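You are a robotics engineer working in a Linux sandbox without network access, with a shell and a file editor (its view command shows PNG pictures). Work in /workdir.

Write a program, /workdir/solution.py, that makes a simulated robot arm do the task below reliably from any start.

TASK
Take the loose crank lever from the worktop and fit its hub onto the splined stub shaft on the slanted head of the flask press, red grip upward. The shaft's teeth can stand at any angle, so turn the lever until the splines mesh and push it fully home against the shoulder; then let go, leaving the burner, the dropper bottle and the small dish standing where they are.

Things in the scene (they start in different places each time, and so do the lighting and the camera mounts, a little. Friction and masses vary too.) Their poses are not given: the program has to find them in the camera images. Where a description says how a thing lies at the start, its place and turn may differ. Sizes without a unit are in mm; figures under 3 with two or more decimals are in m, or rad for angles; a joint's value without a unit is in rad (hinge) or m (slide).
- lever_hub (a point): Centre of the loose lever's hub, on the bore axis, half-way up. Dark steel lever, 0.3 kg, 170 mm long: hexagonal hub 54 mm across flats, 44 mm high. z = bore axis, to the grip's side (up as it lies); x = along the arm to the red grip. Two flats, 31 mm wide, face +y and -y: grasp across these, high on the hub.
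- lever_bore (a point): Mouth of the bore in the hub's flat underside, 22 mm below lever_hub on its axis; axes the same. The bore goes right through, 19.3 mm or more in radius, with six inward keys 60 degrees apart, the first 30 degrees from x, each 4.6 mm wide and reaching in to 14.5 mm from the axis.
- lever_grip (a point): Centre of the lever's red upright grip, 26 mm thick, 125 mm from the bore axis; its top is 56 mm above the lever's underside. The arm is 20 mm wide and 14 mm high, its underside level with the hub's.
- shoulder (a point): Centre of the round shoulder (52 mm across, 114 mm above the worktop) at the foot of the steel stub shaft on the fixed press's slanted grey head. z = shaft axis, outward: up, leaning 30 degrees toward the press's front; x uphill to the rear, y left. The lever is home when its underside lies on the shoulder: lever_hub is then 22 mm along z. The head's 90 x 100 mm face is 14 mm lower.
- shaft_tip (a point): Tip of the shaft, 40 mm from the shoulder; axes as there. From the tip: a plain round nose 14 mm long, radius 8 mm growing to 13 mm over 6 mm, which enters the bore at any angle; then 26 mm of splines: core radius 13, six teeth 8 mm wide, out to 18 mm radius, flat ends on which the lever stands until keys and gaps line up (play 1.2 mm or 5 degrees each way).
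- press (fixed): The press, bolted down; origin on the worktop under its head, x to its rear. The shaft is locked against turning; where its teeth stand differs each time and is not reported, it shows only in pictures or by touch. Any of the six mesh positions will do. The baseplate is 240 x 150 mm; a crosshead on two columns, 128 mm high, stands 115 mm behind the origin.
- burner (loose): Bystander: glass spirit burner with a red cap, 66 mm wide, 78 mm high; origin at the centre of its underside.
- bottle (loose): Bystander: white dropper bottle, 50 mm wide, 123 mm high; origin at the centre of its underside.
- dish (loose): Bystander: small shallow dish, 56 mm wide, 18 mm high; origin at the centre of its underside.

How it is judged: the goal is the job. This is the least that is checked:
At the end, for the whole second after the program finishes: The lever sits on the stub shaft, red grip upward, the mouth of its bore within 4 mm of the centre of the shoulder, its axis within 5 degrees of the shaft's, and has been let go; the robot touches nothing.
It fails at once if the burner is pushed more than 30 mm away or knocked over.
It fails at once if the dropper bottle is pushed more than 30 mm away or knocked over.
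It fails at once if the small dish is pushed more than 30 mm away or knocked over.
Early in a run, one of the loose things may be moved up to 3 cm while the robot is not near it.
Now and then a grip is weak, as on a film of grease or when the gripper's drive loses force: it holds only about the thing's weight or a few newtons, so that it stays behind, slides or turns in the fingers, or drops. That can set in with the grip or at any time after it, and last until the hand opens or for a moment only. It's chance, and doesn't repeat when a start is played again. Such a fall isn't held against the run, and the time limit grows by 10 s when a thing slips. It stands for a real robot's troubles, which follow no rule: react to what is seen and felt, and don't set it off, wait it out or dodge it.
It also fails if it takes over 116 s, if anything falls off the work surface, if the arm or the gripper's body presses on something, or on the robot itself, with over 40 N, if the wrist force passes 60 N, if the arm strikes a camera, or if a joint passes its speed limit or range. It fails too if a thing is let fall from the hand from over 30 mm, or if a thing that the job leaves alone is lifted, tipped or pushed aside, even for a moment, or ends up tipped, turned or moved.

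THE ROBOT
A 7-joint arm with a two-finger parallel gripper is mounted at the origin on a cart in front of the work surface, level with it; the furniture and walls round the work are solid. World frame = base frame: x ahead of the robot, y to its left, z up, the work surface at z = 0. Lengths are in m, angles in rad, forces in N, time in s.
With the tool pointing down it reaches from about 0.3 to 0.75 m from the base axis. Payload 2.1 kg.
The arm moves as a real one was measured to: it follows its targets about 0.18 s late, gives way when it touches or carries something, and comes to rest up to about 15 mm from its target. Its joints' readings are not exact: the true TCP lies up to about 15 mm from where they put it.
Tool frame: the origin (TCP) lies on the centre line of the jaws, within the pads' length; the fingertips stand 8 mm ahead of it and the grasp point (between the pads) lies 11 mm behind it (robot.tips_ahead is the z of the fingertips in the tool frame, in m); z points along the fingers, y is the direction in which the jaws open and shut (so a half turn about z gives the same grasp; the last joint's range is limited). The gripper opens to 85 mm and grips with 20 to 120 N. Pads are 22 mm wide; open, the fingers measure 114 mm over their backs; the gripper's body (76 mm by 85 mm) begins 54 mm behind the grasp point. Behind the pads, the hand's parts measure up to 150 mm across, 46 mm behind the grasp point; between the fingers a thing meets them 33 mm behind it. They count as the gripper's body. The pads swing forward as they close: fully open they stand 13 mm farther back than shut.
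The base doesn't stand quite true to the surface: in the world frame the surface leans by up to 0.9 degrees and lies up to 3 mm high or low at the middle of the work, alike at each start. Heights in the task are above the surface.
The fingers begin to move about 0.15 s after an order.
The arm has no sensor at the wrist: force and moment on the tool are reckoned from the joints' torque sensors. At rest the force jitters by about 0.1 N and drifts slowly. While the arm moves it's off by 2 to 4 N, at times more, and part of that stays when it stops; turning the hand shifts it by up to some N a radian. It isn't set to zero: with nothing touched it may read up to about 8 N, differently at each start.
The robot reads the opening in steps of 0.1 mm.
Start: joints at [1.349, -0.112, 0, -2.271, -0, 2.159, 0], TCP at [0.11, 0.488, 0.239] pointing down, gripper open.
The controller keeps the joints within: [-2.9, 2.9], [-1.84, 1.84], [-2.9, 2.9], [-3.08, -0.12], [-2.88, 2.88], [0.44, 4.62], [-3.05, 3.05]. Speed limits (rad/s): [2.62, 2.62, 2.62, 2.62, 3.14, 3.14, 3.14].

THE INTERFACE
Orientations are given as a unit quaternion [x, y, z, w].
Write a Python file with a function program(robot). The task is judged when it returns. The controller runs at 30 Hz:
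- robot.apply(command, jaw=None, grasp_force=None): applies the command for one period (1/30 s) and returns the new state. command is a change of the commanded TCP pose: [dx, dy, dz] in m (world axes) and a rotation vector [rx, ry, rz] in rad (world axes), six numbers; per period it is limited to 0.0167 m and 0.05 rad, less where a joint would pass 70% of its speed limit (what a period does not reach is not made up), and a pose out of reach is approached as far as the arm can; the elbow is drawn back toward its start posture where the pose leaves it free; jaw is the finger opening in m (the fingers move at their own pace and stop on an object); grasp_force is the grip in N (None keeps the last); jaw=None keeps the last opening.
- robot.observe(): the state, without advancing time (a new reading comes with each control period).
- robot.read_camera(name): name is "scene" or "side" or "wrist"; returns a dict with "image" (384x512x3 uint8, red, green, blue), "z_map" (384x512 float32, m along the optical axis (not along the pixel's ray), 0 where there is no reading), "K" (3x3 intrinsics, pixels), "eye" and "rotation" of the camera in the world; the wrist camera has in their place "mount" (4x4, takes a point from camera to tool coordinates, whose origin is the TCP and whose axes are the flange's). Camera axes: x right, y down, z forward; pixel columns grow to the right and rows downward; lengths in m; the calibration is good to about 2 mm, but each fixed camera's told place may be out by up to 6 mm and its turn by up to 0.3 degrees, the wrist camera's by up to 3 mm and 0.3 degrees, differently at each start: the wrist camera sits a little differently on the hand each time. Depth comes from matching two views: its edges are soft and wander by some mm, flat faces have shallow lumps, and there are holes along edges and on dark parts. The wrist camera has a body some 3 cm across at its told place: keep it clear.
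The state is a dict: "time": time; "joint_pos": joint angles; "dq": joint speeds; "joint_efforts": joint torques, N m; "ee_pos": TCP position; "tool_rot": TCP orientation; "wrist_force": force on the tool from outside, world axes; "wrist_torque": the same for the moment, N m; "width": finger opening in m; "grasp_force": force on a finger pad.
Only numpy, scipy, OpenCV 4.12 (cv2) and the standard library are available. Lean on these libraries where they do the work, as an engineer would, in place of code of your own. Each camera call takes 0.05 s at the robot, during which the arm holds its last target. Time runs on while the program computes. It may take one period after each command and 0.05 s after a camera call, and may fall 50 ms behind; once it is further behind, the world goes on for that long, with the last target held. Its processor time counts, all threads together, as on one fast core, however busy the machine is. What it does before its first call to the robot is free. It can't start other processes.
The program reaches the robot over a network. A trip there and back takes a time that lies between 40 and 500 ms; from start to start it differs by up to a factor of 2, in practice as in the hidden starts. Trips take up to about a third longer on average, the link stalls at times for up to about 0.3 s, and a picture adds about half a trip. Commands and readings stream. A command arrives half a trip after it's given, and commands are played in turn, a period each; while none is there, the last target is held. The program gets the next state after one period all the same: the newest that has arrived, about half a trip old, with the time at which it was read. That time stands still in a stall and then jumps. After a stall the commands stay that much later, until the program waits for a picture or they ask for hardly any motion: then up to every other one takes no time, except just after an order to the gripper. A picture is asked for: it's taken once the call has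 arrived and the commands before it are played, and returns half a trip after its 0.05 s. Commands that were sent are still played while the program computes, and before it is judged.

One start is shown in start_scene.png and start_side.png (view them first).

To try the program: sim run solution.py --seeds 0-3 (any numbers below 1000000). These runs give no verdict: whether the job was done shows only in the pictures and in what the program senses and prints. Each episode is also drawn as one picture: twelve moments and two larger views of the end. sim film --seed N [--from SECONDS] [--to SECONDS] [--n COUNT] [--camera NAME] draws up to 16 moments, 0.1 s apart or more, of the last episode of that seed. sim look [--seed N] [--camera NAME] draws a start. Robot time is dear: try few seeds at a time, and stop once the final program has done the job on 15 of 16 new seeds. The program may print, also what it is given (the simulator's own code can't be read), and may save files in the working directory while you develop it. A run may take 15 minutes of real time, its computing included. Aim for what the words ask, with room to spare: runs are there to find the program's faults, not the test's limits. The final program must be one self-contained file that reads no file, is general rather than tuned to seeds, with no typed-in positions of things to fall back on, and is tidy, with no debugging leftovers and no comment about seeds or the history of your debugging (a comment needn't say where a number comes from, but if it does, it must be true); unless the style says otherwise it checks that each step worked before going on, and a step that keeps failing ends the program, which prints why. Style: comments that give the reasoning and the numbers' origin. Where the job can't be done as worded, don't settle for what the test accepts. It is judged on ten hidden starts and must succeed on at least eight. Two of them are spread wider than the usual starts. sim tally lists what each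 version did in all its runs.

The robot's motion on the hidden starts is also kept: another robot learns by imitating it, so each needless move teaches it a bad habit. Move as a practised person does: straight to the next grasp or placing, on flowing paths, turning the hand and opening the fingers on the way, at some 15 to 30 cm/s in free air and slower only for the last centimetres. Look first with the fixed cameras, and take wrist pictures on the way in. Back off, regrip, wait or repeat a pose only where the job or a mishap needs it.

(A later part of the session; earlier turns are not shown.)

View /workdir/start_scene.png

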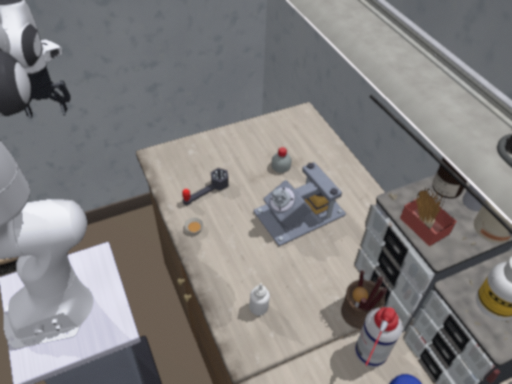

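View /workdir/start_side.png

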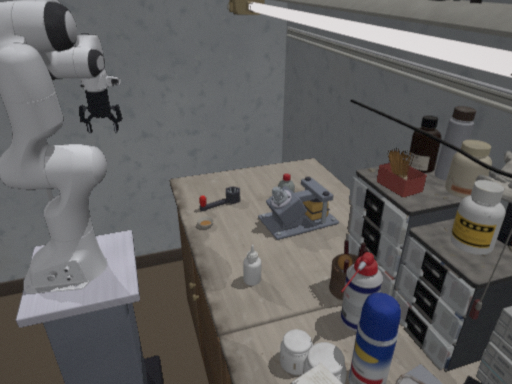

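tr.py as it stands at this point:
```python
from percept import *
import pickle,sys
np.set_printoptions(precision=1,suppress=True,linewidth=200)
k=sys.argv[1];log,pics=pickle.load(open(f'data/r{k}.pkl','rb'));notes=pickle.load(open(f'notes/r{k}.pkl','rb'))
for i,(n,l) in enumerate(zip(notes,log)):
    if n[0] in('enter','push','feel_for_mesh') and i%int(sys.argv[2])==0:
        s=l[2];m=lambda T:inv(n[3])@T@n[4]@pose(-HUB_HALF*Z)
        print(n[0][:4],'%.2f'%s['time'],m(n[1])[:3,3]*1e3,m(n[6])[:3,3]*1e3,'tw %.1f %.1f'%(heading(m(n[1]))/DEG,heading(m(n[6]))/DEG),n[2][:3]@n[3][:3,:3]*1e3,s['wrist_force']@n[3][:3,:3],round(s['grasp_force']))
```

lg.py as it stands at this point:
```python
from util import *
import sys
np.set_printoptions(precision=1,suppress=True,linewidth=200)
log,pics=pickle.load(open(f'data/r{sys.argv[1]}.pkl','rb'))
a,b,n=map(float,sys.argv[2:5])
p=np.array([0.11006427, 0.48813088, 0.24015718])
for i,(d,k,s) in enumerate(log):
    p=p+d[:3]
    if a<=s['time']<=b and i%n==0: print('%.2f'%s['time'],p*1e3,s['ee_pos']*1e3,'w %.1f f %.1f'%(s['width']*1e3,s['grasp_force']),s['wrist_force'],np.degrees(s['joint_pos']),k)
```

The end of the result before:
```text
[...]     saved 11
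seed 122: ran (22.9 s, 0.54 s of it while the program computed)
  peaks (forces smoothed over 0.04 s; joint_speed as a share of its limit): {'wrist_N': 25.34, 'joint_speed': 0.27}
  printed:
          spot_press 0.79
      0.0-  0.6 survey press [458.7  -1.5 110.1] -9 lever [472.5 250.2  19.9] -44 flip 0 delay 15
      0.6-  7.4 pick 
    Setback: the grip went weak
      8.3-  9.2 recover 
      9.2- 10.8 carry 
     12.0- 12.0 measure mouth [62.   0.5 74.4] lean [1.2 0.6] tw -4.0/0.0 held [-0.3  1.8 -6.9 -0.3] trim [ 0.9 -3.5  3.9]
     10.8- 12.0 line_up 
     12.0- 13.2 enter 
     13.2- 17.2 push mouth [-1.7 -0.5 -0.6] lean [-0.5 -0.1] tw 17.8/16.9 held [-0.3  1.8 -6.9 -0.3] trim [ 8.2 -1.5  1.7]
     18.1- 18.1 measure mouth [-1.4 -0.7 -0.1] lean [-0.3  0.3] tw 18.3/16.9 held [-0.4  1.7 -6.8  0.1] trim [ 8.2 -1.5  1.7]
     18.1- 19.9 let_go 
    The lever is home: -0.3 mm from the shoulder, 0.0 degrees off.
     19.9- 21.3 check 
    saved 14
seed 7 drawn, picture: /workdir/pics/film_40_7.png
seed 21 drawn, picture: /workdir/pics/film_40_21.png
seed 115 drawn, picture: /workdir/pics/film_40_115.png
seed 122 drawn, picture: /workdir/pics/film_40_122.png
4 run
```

```bash
cd /workdir; for k in 11 13 14; do python3 tr.py $k 5 | tail -n +7; echo; done; python3 lg.py 14 7 11 2 | cut -c1-90
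```

View /workdir/pics/film_40_115.png

```text
ente 10.82 [-0. -0. 60.] [35.3 12.5 69.8] tw 148.6 157.0 [ 9.1 -0.   1.7] [ 0.5  4.9 -4.2] 88
push 11.00 [-0. -0. 55.] [16.6  3.2 64.2] tw 148.6 152.7 [ 9.1 -0.   1.7] [-0.2  4.  -2.6] 88
push 11.16 [-0. -0. 50.] [ 6.7 -0.4 59.4] tw 148.6 150.0 [ 9.1 -0.   1.7] [ 0.3  4.1 -3.1] 88
push 11.32 [-0. -0. 46.] [ 4.2 -0.9 57.9] tw 148.6 149.0 [7.9 0.2 1.7] [-0.5  4.2 -2.4] 88
push 11.45 [-0. -0. 46.] [ 4.5 -1.  57.6] tw 148.6 148.5 [6.5 0.4 1.7] [-0.8  4.  -2.2] 88
push 11.65 [-0. -0. 46.] [ 4.9 -1.4 56. ] tw 148.6 148.2 [5.6 0.5 1.7] [ 0.1  4.  -1.6] 88
push 11.82 [-0. -0. 46.] [ 4.3 -1.3 52. ] tw 148.6 148.1 [5.1 0.7 1.7] [ 0.5  3.7 -1.9] 88
push 11.93 [-0. -0. 46.] [ 3.5 -0.7 47.7] tw 148.6 148.1 [5.  0.6 1.7] [-0.2  3.8 -2.1] 88
push 12.11 [-0. -0. 43.] [ 2.1 -0.7 45.6] tw 148.6 148.1 [5.  0.5 1.7] [ 0.3  3.5 -2.7] 88
push 12.31 [-0. -0. 38.] [ 1.2 -0.7 45.2] tw 148.6 148.3 [5.  0.5 1.7] [ 0.5  3.5 -2.4] 88
push 12.43 [-0. -0. 33.] [ 1.  -0.6 45.2] tw 148.6 148.4 [5.  0.5 1.7] [ 1.   3.8 -1.8] 88
push 12.63 [-0. -0. 28.] [ 1.  -0.6 45.1] tw 148.6 148.5 [5.  0.5 1.7] [ 1.   3.4 -1.7] 88
push 12.82 [-0. -0. 23.] [ 1.3 -0.1 43.7] tw 148.6 148.5 [5.  0.5 1.7] [ 0.4  3.4 -3.1] 88
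push 12.99 [-0.  -0.  18.5] [ 0.6  0.5 40.5] tw 148.6 148.5 [5.  0.5 1.7] [-0.2  3.5 -2. ] 88
push 13.09 [-0. -0. 14.] [-0.7  0.8 36. ] tw 148.6 148.5 [5.  0.5 1.7] [ 0.4  4.6 -2.7] 88
push 13.32 [-0.  -0.   9.2] [-1.1  0.8 29.8] tw 148.6 148.5 [5.  0.5 1.7] [ 2.   4.3 -1.1] 88
push 13.50 [-0.  -0.   4.6] [-1.1  0.8 26.6] tw 148.6 148.4 [5.  0.5 1.7] [ 1.   4.1 -0.8] 88
push 13.59 [-0.  -0.   1.3] [-1.1  0.8 23.3] tw 148.6 148.4 [5.  0.5 1.7] [ 1.6  4.9 -0.6] 88
push 13.82 [-0.  -0.  -2.5] [-0.8  0.6 18. ] tw 148.6 148.4 [5.  0.5 1.7] [ 1.   3.9 -1.5] 88
push 13.92 [-0.  -0.  -6.4] [-0.8  0.6 15.6] tw 148.6 148.3 [5.  0.5 1.7] [ 1.2  3.  -2.9] 88
push 14.15 [ -0.   -0.  -11.1] [-0.6  0.6 10.9] tw 148.6 148.3 [5.  0.5 1.7] [ 2.1  2.9 -1.9] 88
push 14.22 [ -0.   -0.  -15.4] [-0.6  0.6  6.6] tw 148.6 148.3 [5.  0.5 1.7] [ 1.8  4.1 -0.8] 88
push 14.50 [ -0.   -0.  -17.6] [-0.5  0.6  1.8] tw 148.6 148.3 [5.  0.5 1.7] [ 1.5  3.  -1. ] 88
push 14.65 [ -0.   -0.  -17.6] [-0.1  0.4  0.2] tw 148.6 148.1 [5.  0.5 1.7] [-1.4  5.7 17.8] 90

push 12.59 [ 0.  0. 58.] [48.7 25.9 82.2] tw 168.1 168.1 [9.1 0.  1.7] [-0.  -5.1 -1.4] 87
push 12.86 [ 0. -0. 53.] [37.9 18.9 77.5] tw 168.1 167.5 [9.1 0.  1.7] [ 0.1 -5.3 -1.6] 87
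push 12.98 [ 0. -0. 48.] [17.9  6.3 67.1] tw 168.1 166.7 [9.1 0.  1.7] [-0.6 -5.4 -1.7] 87
push 13.23 [-0. -0. 46.] [ 5.8 -0.6 59. ] tw 168.1 166.9 [ 8.6 -0.1  1.7] [-0.9 -5.6 -2.2] 87
push 13.37 [-0. -0. 46.] [ 5.2 -0.8 58.3] tw 168.1 167.0 [ 6.8 -0.2  1.7] [-0.3 -5.7 -1.5] 87
push 13.49 [-0. -0. 46.] [ 5.8 -0.6 57.9] tw 168.1 167.1 [ 5.5 -0.4  1.7] [ 0.1 -5.5 -0.7] 87
push 13.66 [-0. -0. 46.] [ 5.7 -1.  55.3] tw 168.1 167.3 [ 4.7 -0.4  1.7] [-0.8 -5.5 -0.6] 87
push 13.90 [-0. -0. 46.] [ 3.8 -1.7 48.7] tw 168.1 167.5 [ 4.7 -0.1  1.7] [-1.9 -5.9 -1.2] 87
push 14.06 [-0. -0. 46.] [ 2.9 -1.4 45.7] tw 168.1 167.8 [4.9 0.2 1.7] [-0.7 -5.5 -2.1] 87
push 14.20 [-0. -0. 46.] [ 3.1 -1.2 45.6] tw 168.1 168.0 [4.9 0.3 1.7] [-1.6 -6.8 -1.1] 87
push 14.36 [-0. -0. 46.] [ 2.9 -1.2 45.5] tw 168.1 168.2 [4.6 0.3 1.7] [-1.2 -7.2 -1.1] 87
push 14.52 [ 0. -0. 41.] [ 2.1 -1.1 45.2] tw 168.1 168.2 [4.6 0.3 1.7] [-1.2 -6.2 -1.2] 88
push 14.68 [-0. -0. 36.] [ 1.8 -0.6 45.3] tw 168.1 168.2 [4.6 0.3 1.7] [-1.5 -6.7 -2.3] 88
push 14.87 [ 0.  0. 31.] [ 1.8 -0.1 45.3] tw 168.1 168.2 [4.6 0.3 1.7] [-1.  -7.5 -1.9] 88
push 15.06 [-0. -0. 26.] [ 1.8  0.  45.4] tw 168.1 168.1 [4.6 0.3 1.7] [-0.9 -7.1 -2.2] 87
push 15.22 [ 0.  -0.  23.3] [ 1.8  0.1 45.3] tw 168.1 168.1 [4.6 0.3 1.7] [-1.  -7.3 -2.1] 87
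push 15.38 [ 0.  -0.  21.6] [ 1.6  0.2 43.6] tw 168.1 168.0 [4.6 0.3 1.7] [-0.8 -6.7 -0.8] 87
push 15.54 [-0.  -0.  17.3] [ 0.4 -0.1 39.3] tw 168.1 168.0 [4.6 0.3 1.7] [-0.9 -5.9 -0.2] 87
push 15.72 [ 0.  -0.  12.3] [-1.5 -0.5 33.4] tw 168.1 168.0 [4.6 0.3 1.7] [-0.6 -5.8 -0.7] 87
push 15.88 [ 0.  -0.   7.3] [-1.7 -0.4 29.3] tw 168.1 168.0 [4.6 0.3 1.7] [-0.1 -4.9 -0.4] 87
push 16.02 [ 0.  -0.   4.4] [-1.8 -0.3 26.4] tw 168.1 168.0 [4.6 0.3 1.7] [ 0.5 -5.9 -0.9] 87
push 16.21 [ 0. -0.  3.] [-1.8 -0.2 25. ] tw 168.1 168.0 [4.6 0.3 1.7] [-0.  -5.2 -0.1] 87
push 16.35 [ 0.  -0.   1.4] [-1.7 -0.2 23.4] tw 168.1 168.0 [4.6 0.3 1.7] [ 0.6 -6.3 -0.3] 88
push 16.52 [ 0. -0. -2.] [-1.5  0.  20. ] tw 168.1 168.0 [4.6 0.3 1.7] [ 0.2 -5.  -0.3] 88
push 16.73 [-0. -0. -7.] [-1.3  0.1 13.6] tw 168.1 168.0 [4.6 0.3 1.7] [ 1.  -5.2 -0.6] 88
push 16.90 [  0.  -0. -12.] [-1.3  0.   9.2] tw 168.1 168.0 [4.6 0.3 1.7] [ 0.5 -5.3 -1. ] 88
push 17.03 [  0.    0.  -14.6] [-1.3  0.1  7.4] tw 168.1 168.0 [4.6 0.3 1.7] [ 0.4 -6.  -1. ] 88
push 17.19 [  0.   -0.  -15.7] [-1.3  0.1  6.3] tw 168.1 168.0 [4.6 0.3 1.7] [ 0.2 -5.4 -0.6] 88
push 17.32 [  0.   0. -17.] [-1.3  0.1  5. ] tw 168.1 168.0 [4.6 0.3 1.7] [ 0.  -6.1  0.2] 88
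push 17.51 [  0.    0.  -17.6] [-1.3  0.1  1.6] tw 168.1 168.0 [4.6 0.3 1.7] [ 2.1 -6.5 10.8] 89
push 17.71 [  0.    0.  -17.6] [-0.9  0.1  0.2] tw 168.1 168.0 [4.6 0.3 1.7] [-1.4 -6.5 12.8] 89

push 13.30 [-0. -0. 57.] [48.7  2.6 73.1] tw 16.9 1.5 [9.1 0.  1.7] [-2.   1.  -2.2] 92
push 13.45 [-0. -0. 52.] [34.8  2.7 70.6] tw 16.9 5.0 [9.1 0.  1.7] [-2.2  0.8 -2. ] 92
push 13.66 [-0.  0. 47.] [12.1  2.8 63.7] tw 16.9 10.8 [9.1 0.  1.7] [-2.8  0.9 -1.6] 92
push 13.81 [-0. -0. 46.] [ 3.5  2.6 58.9] tw 16.9 13.5 [ 8.7 -0.6  1.7] [-2.3  0.8 -2.3] 92
push 13.95 [-0. -0. 44.] [ 1.9  2.2 57.5] tw 16.9 14.6 [ 8.2 -1.5  1.7] [-2.5  0.4 -2.6] 92
push 14.09 [-0.  0. 39.] [ 3.   1.8 57.4] tw 16.9 14.9 [ 8.2 -1.5  1.7] [-2.1  0.8 -1.4] 92
push 14.28 [-0. -0. 34.] [ 3.9  1.4 56. ] tw 16.9 15.0 [ 8.2 -1.5  1.7] [-2.5  0.2 -0.6] 92
push 14.48 [-0.  -0.  29.1] [ 3.4  1.6 51.1] tw 16.9 15.1 [ 8.2 -1.5  1.7] [-2.8  0.6 -1.7] 92
push 14.66 [-0.   0.  24.2] [ 2.1  1.8 46.2] tw 16.9 15.3 [ 8.2 -1.5  1.7] [-2.8  0.5 -1.5] 92
push 14.82 [-0.   0.  22.7] [ 2.8  1.2 44.7] tw 16.9 15.6 [ 8.2 -1.5  1.7] [-2.7 -0.4 -1.7] 92
push 14.98 [-0.  -0.  19.7] [ 3.1  0.7 41.7] tw 16.9 15.7 [ 8.2 -1.5  1.7] [-3.8  0.9 -1.6] 92
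push 15.07 [-0.  -0.  17.2] [ 2.7  0.6 39.2] tw 16.9 15.8 [ 8.2 -1.5  1.7] [-3.1  1.  -0.8] 92
push 15.32 [-0.  -0.  12.2] [ 0.8  0.3 31.4] tw 16.9 16.0 [ 8.2 -1.5  1.7] [-2.7 -0.6 -1.8] 92
push 15.51 [-0.  -0.   7.2] [-0.6  0.1 26.2] tw 16.9 16.1 [ 8.2 -1.5  1.7] [-2.5  0.2 -1.3] 92
push 15.61 [-0.   0.   2.2] [-1.4 -0.  24.2] tw 16.9 16.1 [ 8.2 -1.5  1.7] [-3.   0.6 -0.6] 92
push 15.77 [-0.   0.   0.2] [-1.8 -0.  22.2] tw 16.9 16.1 [ 8.2 -1.5  1.7] [-1.9  0.6 -0.5] 92
push 15.86 [-0.  0. -1.] [-1.8 -0.1 21. ] tw 16.9 16.2 [ 8.2 -1.5  1.7] [-1.4  0.4 -0.4] 92
push 16.14 [-0.   0.  -4.3] [-2.2 -0.4 16.1] tw 16.9 16.4 [ 8.2 -1.5  1.7] [-1.9  0.3 -1. ] 92
push 16.33 [-0.  -0.  -9.3] [-2.2 -0.5 11.2] tw 16.9 16.7 [ 8.2 -1.5  1.7] [-1.9  1.4 -1.6] 92
push 16.46 [ -0.    0.  -14.2] [-2.2 -0.5  7.8] tw 16.9 16.9 [ 8.2 -1.5  1.7] [-1.7  0.2 -1.2] 92
push 16.65 [ -0.   -0.  -17.6] [-2.2 -0.5  3.7] tw 16.9 17.0 [ 8.2 -1.5  1.7] [-2.8  0.2 -1.3] 92
push 16.77 [ -0.   -0.  -17.6] [-2.2 -0.5  2.2] tw 16.9 17.1 [ 8.2 -1.5  1.7] [-2.5  1.3 -1.2] 92
push 17.01 [ -0.   -0.  -17.6] [-2.2 -0.5  0.6] tw 16.9 17.2 [ 8.2 -1.5  1.7] [-5.9  0.1 12.8] 94
push 17.14 [ -0.   -0.  -17.6] [-1.7 -0.5 -0.6] tw 16.9 17.6 [ 8.2 -1.5  1.7] [-5.7  2.2 16.2] 94

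7.01 [489.2 272.9  26.5] [481.9 266.7  28.1] w 84.9 f 0.0 [-2.5  0.5 -0.3] [  27.9   25.7 
7.09 [489.2 272.9  26.5] [482.3 267.2  28.3] w 78.4 f 0.0 [-2.3  0.7 -0.6] [  27.5   25.7 
7.16 [489.2 272.9  26.5] [482.7 267.7  28.7] w 69.3 f 0.0 [-3.1  0.  -0.8] [  27.3   25.7 
7.22 [489.2 272.9  26.5] [482.9 268.1  28.9] w 59.7 f 0.0 [-3.1 -0.3 -0.3] [  27.    25.7 
7.29 [489.2 272.9  26.5] [483.6 268.6  30. ] w 52.6 f 88.0 [-2.2  0.9 -2.2] [  26.8   25.6
7.36 [489.2 272.8  26.5] [484.5 269.   30.4] w 52.6 f 88.0 [-2.6  0.4 -4.3] [  26.5   25.6
7.41 [489.  273.1  26.6] [484.  269.   29.4] w 52.6 f 92.0 [-3.1 -2.2 21.6] [  26.4   25.8
7.45 [488.9 273.2  29.3] [484.4 269.2  29.5] w 52.6 f 88.3 [-2.7  0.3 -1.2] [  26.2   25.8
7.52 [488.7 273.4  35.5] [484.4 269.2  29.5] w 52.6 f 88.6 [-3.3 -0.7 -0.1] [  26.    25.8
7.58 [488.6 273.5  45.6] [484.5 269.3  29.5] w 52.6 f 88.6 [-2.9 -0.7 -0.1] [  25.8   25.8
7.67 [488.5 273.5  59.3] [484.4 269.3  29.5] w 52.6 f 88.6 [-3.1 -0.7  0.3] [  25.6   25.8
7.76 [488.4 273.5  75.8] [484.4 269.3  29.5] w 52.6 f 88.6 [-3.1 -1.   0.1] [  25.3   25.8
7.82 [488.3 273.3  93.3] [484.5 269.4  29.5] w 52.6 f 88.6 [-3.1 -1.1 -0.1] [  25.2   25.8
7.88 [488.2 272.8 110.9] [484.5 269.4  29.5] w 52.6 f 88.6 [-3.  -0.9 -0.1] [  25.    25.8
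7.95 [488.1 271.9 128.5] [484.5 269.5  29.5] w 52.6 f 88.6 [-3.  -0.8  0.1] [  24.8   25.8
7.99 [488.  270.4 146.1] [484.6 269.4  29.5] w 52.6 f 88.6 [-3.2 -0.8  0.2] [  24.7   25.8
8.06 [487.8 268.2 163.6] [484.6 269.5  29.5] w 52.6 f 88.2 [-2.6 -0.4 -2. ] [  24.5   25.8
8.12 [487.5 264.8 180.9] [484.5 269.6  29.5] w 53.0 f 65.2 [-2.8 -0.9 -2.5] [  24.3   25.8
8.22 [487.2 259.8 197.9] [484.2 269.9  29.4] w 53.6 f 25.9 [-3.2 -0.1 -2.6] [  24.1   25.8
8.29 [486.7 252.6 214.1] [484.3 270.1  29.5] w 53.6 f 25.0 [-4.1  0.1 -3.6] [  24.    25.8
8.36 [486.4 248.5 222.6] [485.  270.6  31. ] w 53.6 f 23.8 [-4.2  0.4 -4.1] [  23.9   25.7
8.41 [486.2 246.7 226.2] [485.7 271.3  34.3] w 52.4 f 73.2 [-2.5  0.2 -5.9] [  23.9   25.4
8.47 [486.2 245.9 227.8] [486.4 272.3  41.9] w 52.3 f 91.6 [-3.5  0.7 -6.7] [  23.8   24.6
8.54 [486.2 245.5 228.4] [487.3 273.5  53.8] w 52.3 f 91.6 [-3.5  0.1 -7.2] [  23.8   23.4
8.63 [486.2 245.2 228.4] [488.9 275.   76.5] w 52.3 f 91.6 [-2.   0.6 -6.5] [  23.7   21. 
8.70 [486.2 245.  228.5] [489.9 275.6  95.9] w 52.3 f 91.6 [-3.1  0.5 -6.3] [  23.5   19. 
8.73 [486.2 244.7 228.5] [490.2 275.6 106.1] w 52.3 f 91.7 [-2.4  0.8 -5.9] [  23.4   18. 
8.78 [486.2 244.6 228.5] [490.5 275.1 121.3] w 52.3 f 91.7 [-3.1  0.9 -5.7] [  23.2   16.4
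8.85 [486.2 244.4 228.5] [490.5 273.7 141.4] w 52.3 f 91.7 [-2.   1.4 -5.6] [  23.    14.4
8.92 [486.2 244.1 228.6] [490.4 271.1 160.6] w 52.3 f 91.7 [-2.7  1.3 -4.6] [  22.7   12.4
9.04 [486.1 243.8 228.7] [490.1 262.7 193.1] w 52.3 f 91.8 [-2.7  0.7 -4.6] [  22.1    8.7
9.11 [486.1 243.6 228.8] [489.9 257.8 207.4] w 52.3 f 91.8 [-3.5  0.8 -2.6] [  21.8    7. 
9.18 [486.1 243.5 228.9] [489.7 254.1 217.9] w 52.3 f 91.8 [-2.   0.6 -3.7] [  21.6    5.8
9.24 [486.1 243.4 228.9] [489.5 251.7 224.2] w 52.3 f 91.9 [-3.1  1.5 -2.8] [  21.4    5. 
9.31 [484.7 242.4 229.4] [489.3 250.7 226.8] w 52.3 f 91.9 [-3.6  0.6 -2.8] [  21.4    4.7
9.34 [483.4 241.3 232.7] [489.3 250.4 226.9] w 52.3 f 91.9 [-2.7  0.2 -3.8] [  21.4    4.7
9.41 [482.4 240.2 239.7] [488.9 250.1 226.3] w 52.3 f 91.9 [-2.6  0.6 -5.2] [  21.4    4.7
9.47 [481.7 238.7 250.8] [488.2 249.7 225.5] w 52.3 f 91.9 [-2.5  1.1 -4.4] [  21.4    4.7
9.56 [481.  234.5 264.9] [487.6 249.2 224.7] w 52.3 f 91.9 [-2.8  1.5 -5.1] [  21.4    4.7
9.62 [479.9 222.2 276.7] [487.4 249.  224.4] w 52.3 f 91.9 [-2.   1.5 -4.6] [  21.4    4.7
9.70 [478.5 204.9 281.6] [487.3 248.8 224.2] w 52.3 f 91.9 [-2.2  1.4 -4.2] [  21.4    4.7
9.77 [477.1 187.  282.8] [487.4 248.7 224.2] w 52.3 f 91.9 [-2.3  1.5 -4.4] [  21.4    4.7
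9.83 [475.7 169.2 282.2] [487.4 248.6 224.2] w 52.3 f 91.9 [-2.6  1.2 -4.1] [  21.4    4.7
9.88 [474.3 151.6 280.7] [487.4 248.5 224.2] w 52.3 f 91.9 [-2.8  1.6 -4.1] [  21.4    4.7
9.94 [473.  134.  278.5] [487.4 248.4 224.1] w 52.3 f 91.9 [-2.6  1.7 -4. ] [  21.4    4.7
10.01 [471.7 116.5 275.9] [487.3 248.2 224.1] w 52.3 f 91.8 [-2.8  1.6 -3.3] [  21.4    4.
10.07 [470.4  99.2 273. ] [486.9 247.8 224. ] w 52.3 f 91.9 [-1.9  1.1 -4.3] [  21.4    4.
10.13 [469.2  81.9 269.7] [485.7 246.9 225.1] w 52.3 f 91.9 [-1.4  2.2 -5. ] [  21.4    4.
10.20 [468.   64.7 266.2] [484.  245.4 228.7] w 52.3 f 91.9 [-1.8  1.3 -7. ] [  21.4    4.
10.31 [466.8  48.  262.7] [481.8 239.5 242.9] w 52.3 f 91.8 [-3.5  3.6 -5.8] [  21.1    2.
10.38 [465.7  32.6 259.3] [481.3 230.6 254.3] w 52.3 f 91.8 [-2.9  3.6 -4.6] [  20.8    1.
10.44 [464.7  19.4 256.5] [482.  217.  265.1] w 52.3 f 91.8 [-2.2  2.7 -4.4] [  20.1    0.
10.46 [463.8   8.4 254.3] [482.5 213.  267.5] w 52.3 f 91.8 [-3.3  2.9 -2.9] [  19.9   -0.
10.53 [463.    0.1 252.6] [484.7 195.2 275.1] w 52.3 f 91.8 [-3.   2.7 -3. ] [  19.1   -1.
10.59 [462.3  -5.7 251.5] [486.4 175.4 278.8] w 52.3 f 91.9 [-2.5  2.7 -3. ] [  18.1   -2.
10.68 [461.7  -9.2 250.8] [485.8 147.3 278.3] w 52.3 f 91.8 [-2.8  0.5 -4. ] [  16.9   -4.
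10.75 [461.3 -10.9 250.6] [485.3 127.8 275.5] w 52.3 f 91.8 [-2.7  0.4 -3. ] [  16.1   -5.
10.82 [461.  -11.2 250.6] [484.7 109.4 271.6] w 52.3 f 91.8 [-2.3  1.2 -3.3] [  15.4   -7.
10.82 [460.9 -11.2 250.8] [484.6 107.2 271. ] w 52.3 f 91.8 [-1.8  1.8 -3.5] [  15.3   -7.
10.88 [460.9 -11.1 250.8] [483.9  94.  267.8] w 52.3 f 91.8 [-2.5  1.5 -3.4] [  14.8   -8.
10.94 [460.8 -11.  251.1] [482.9  76.9 263.4] w 52.3 f 91.8 [-2.3  1.9 -4.3] [  14.1  -10.
```

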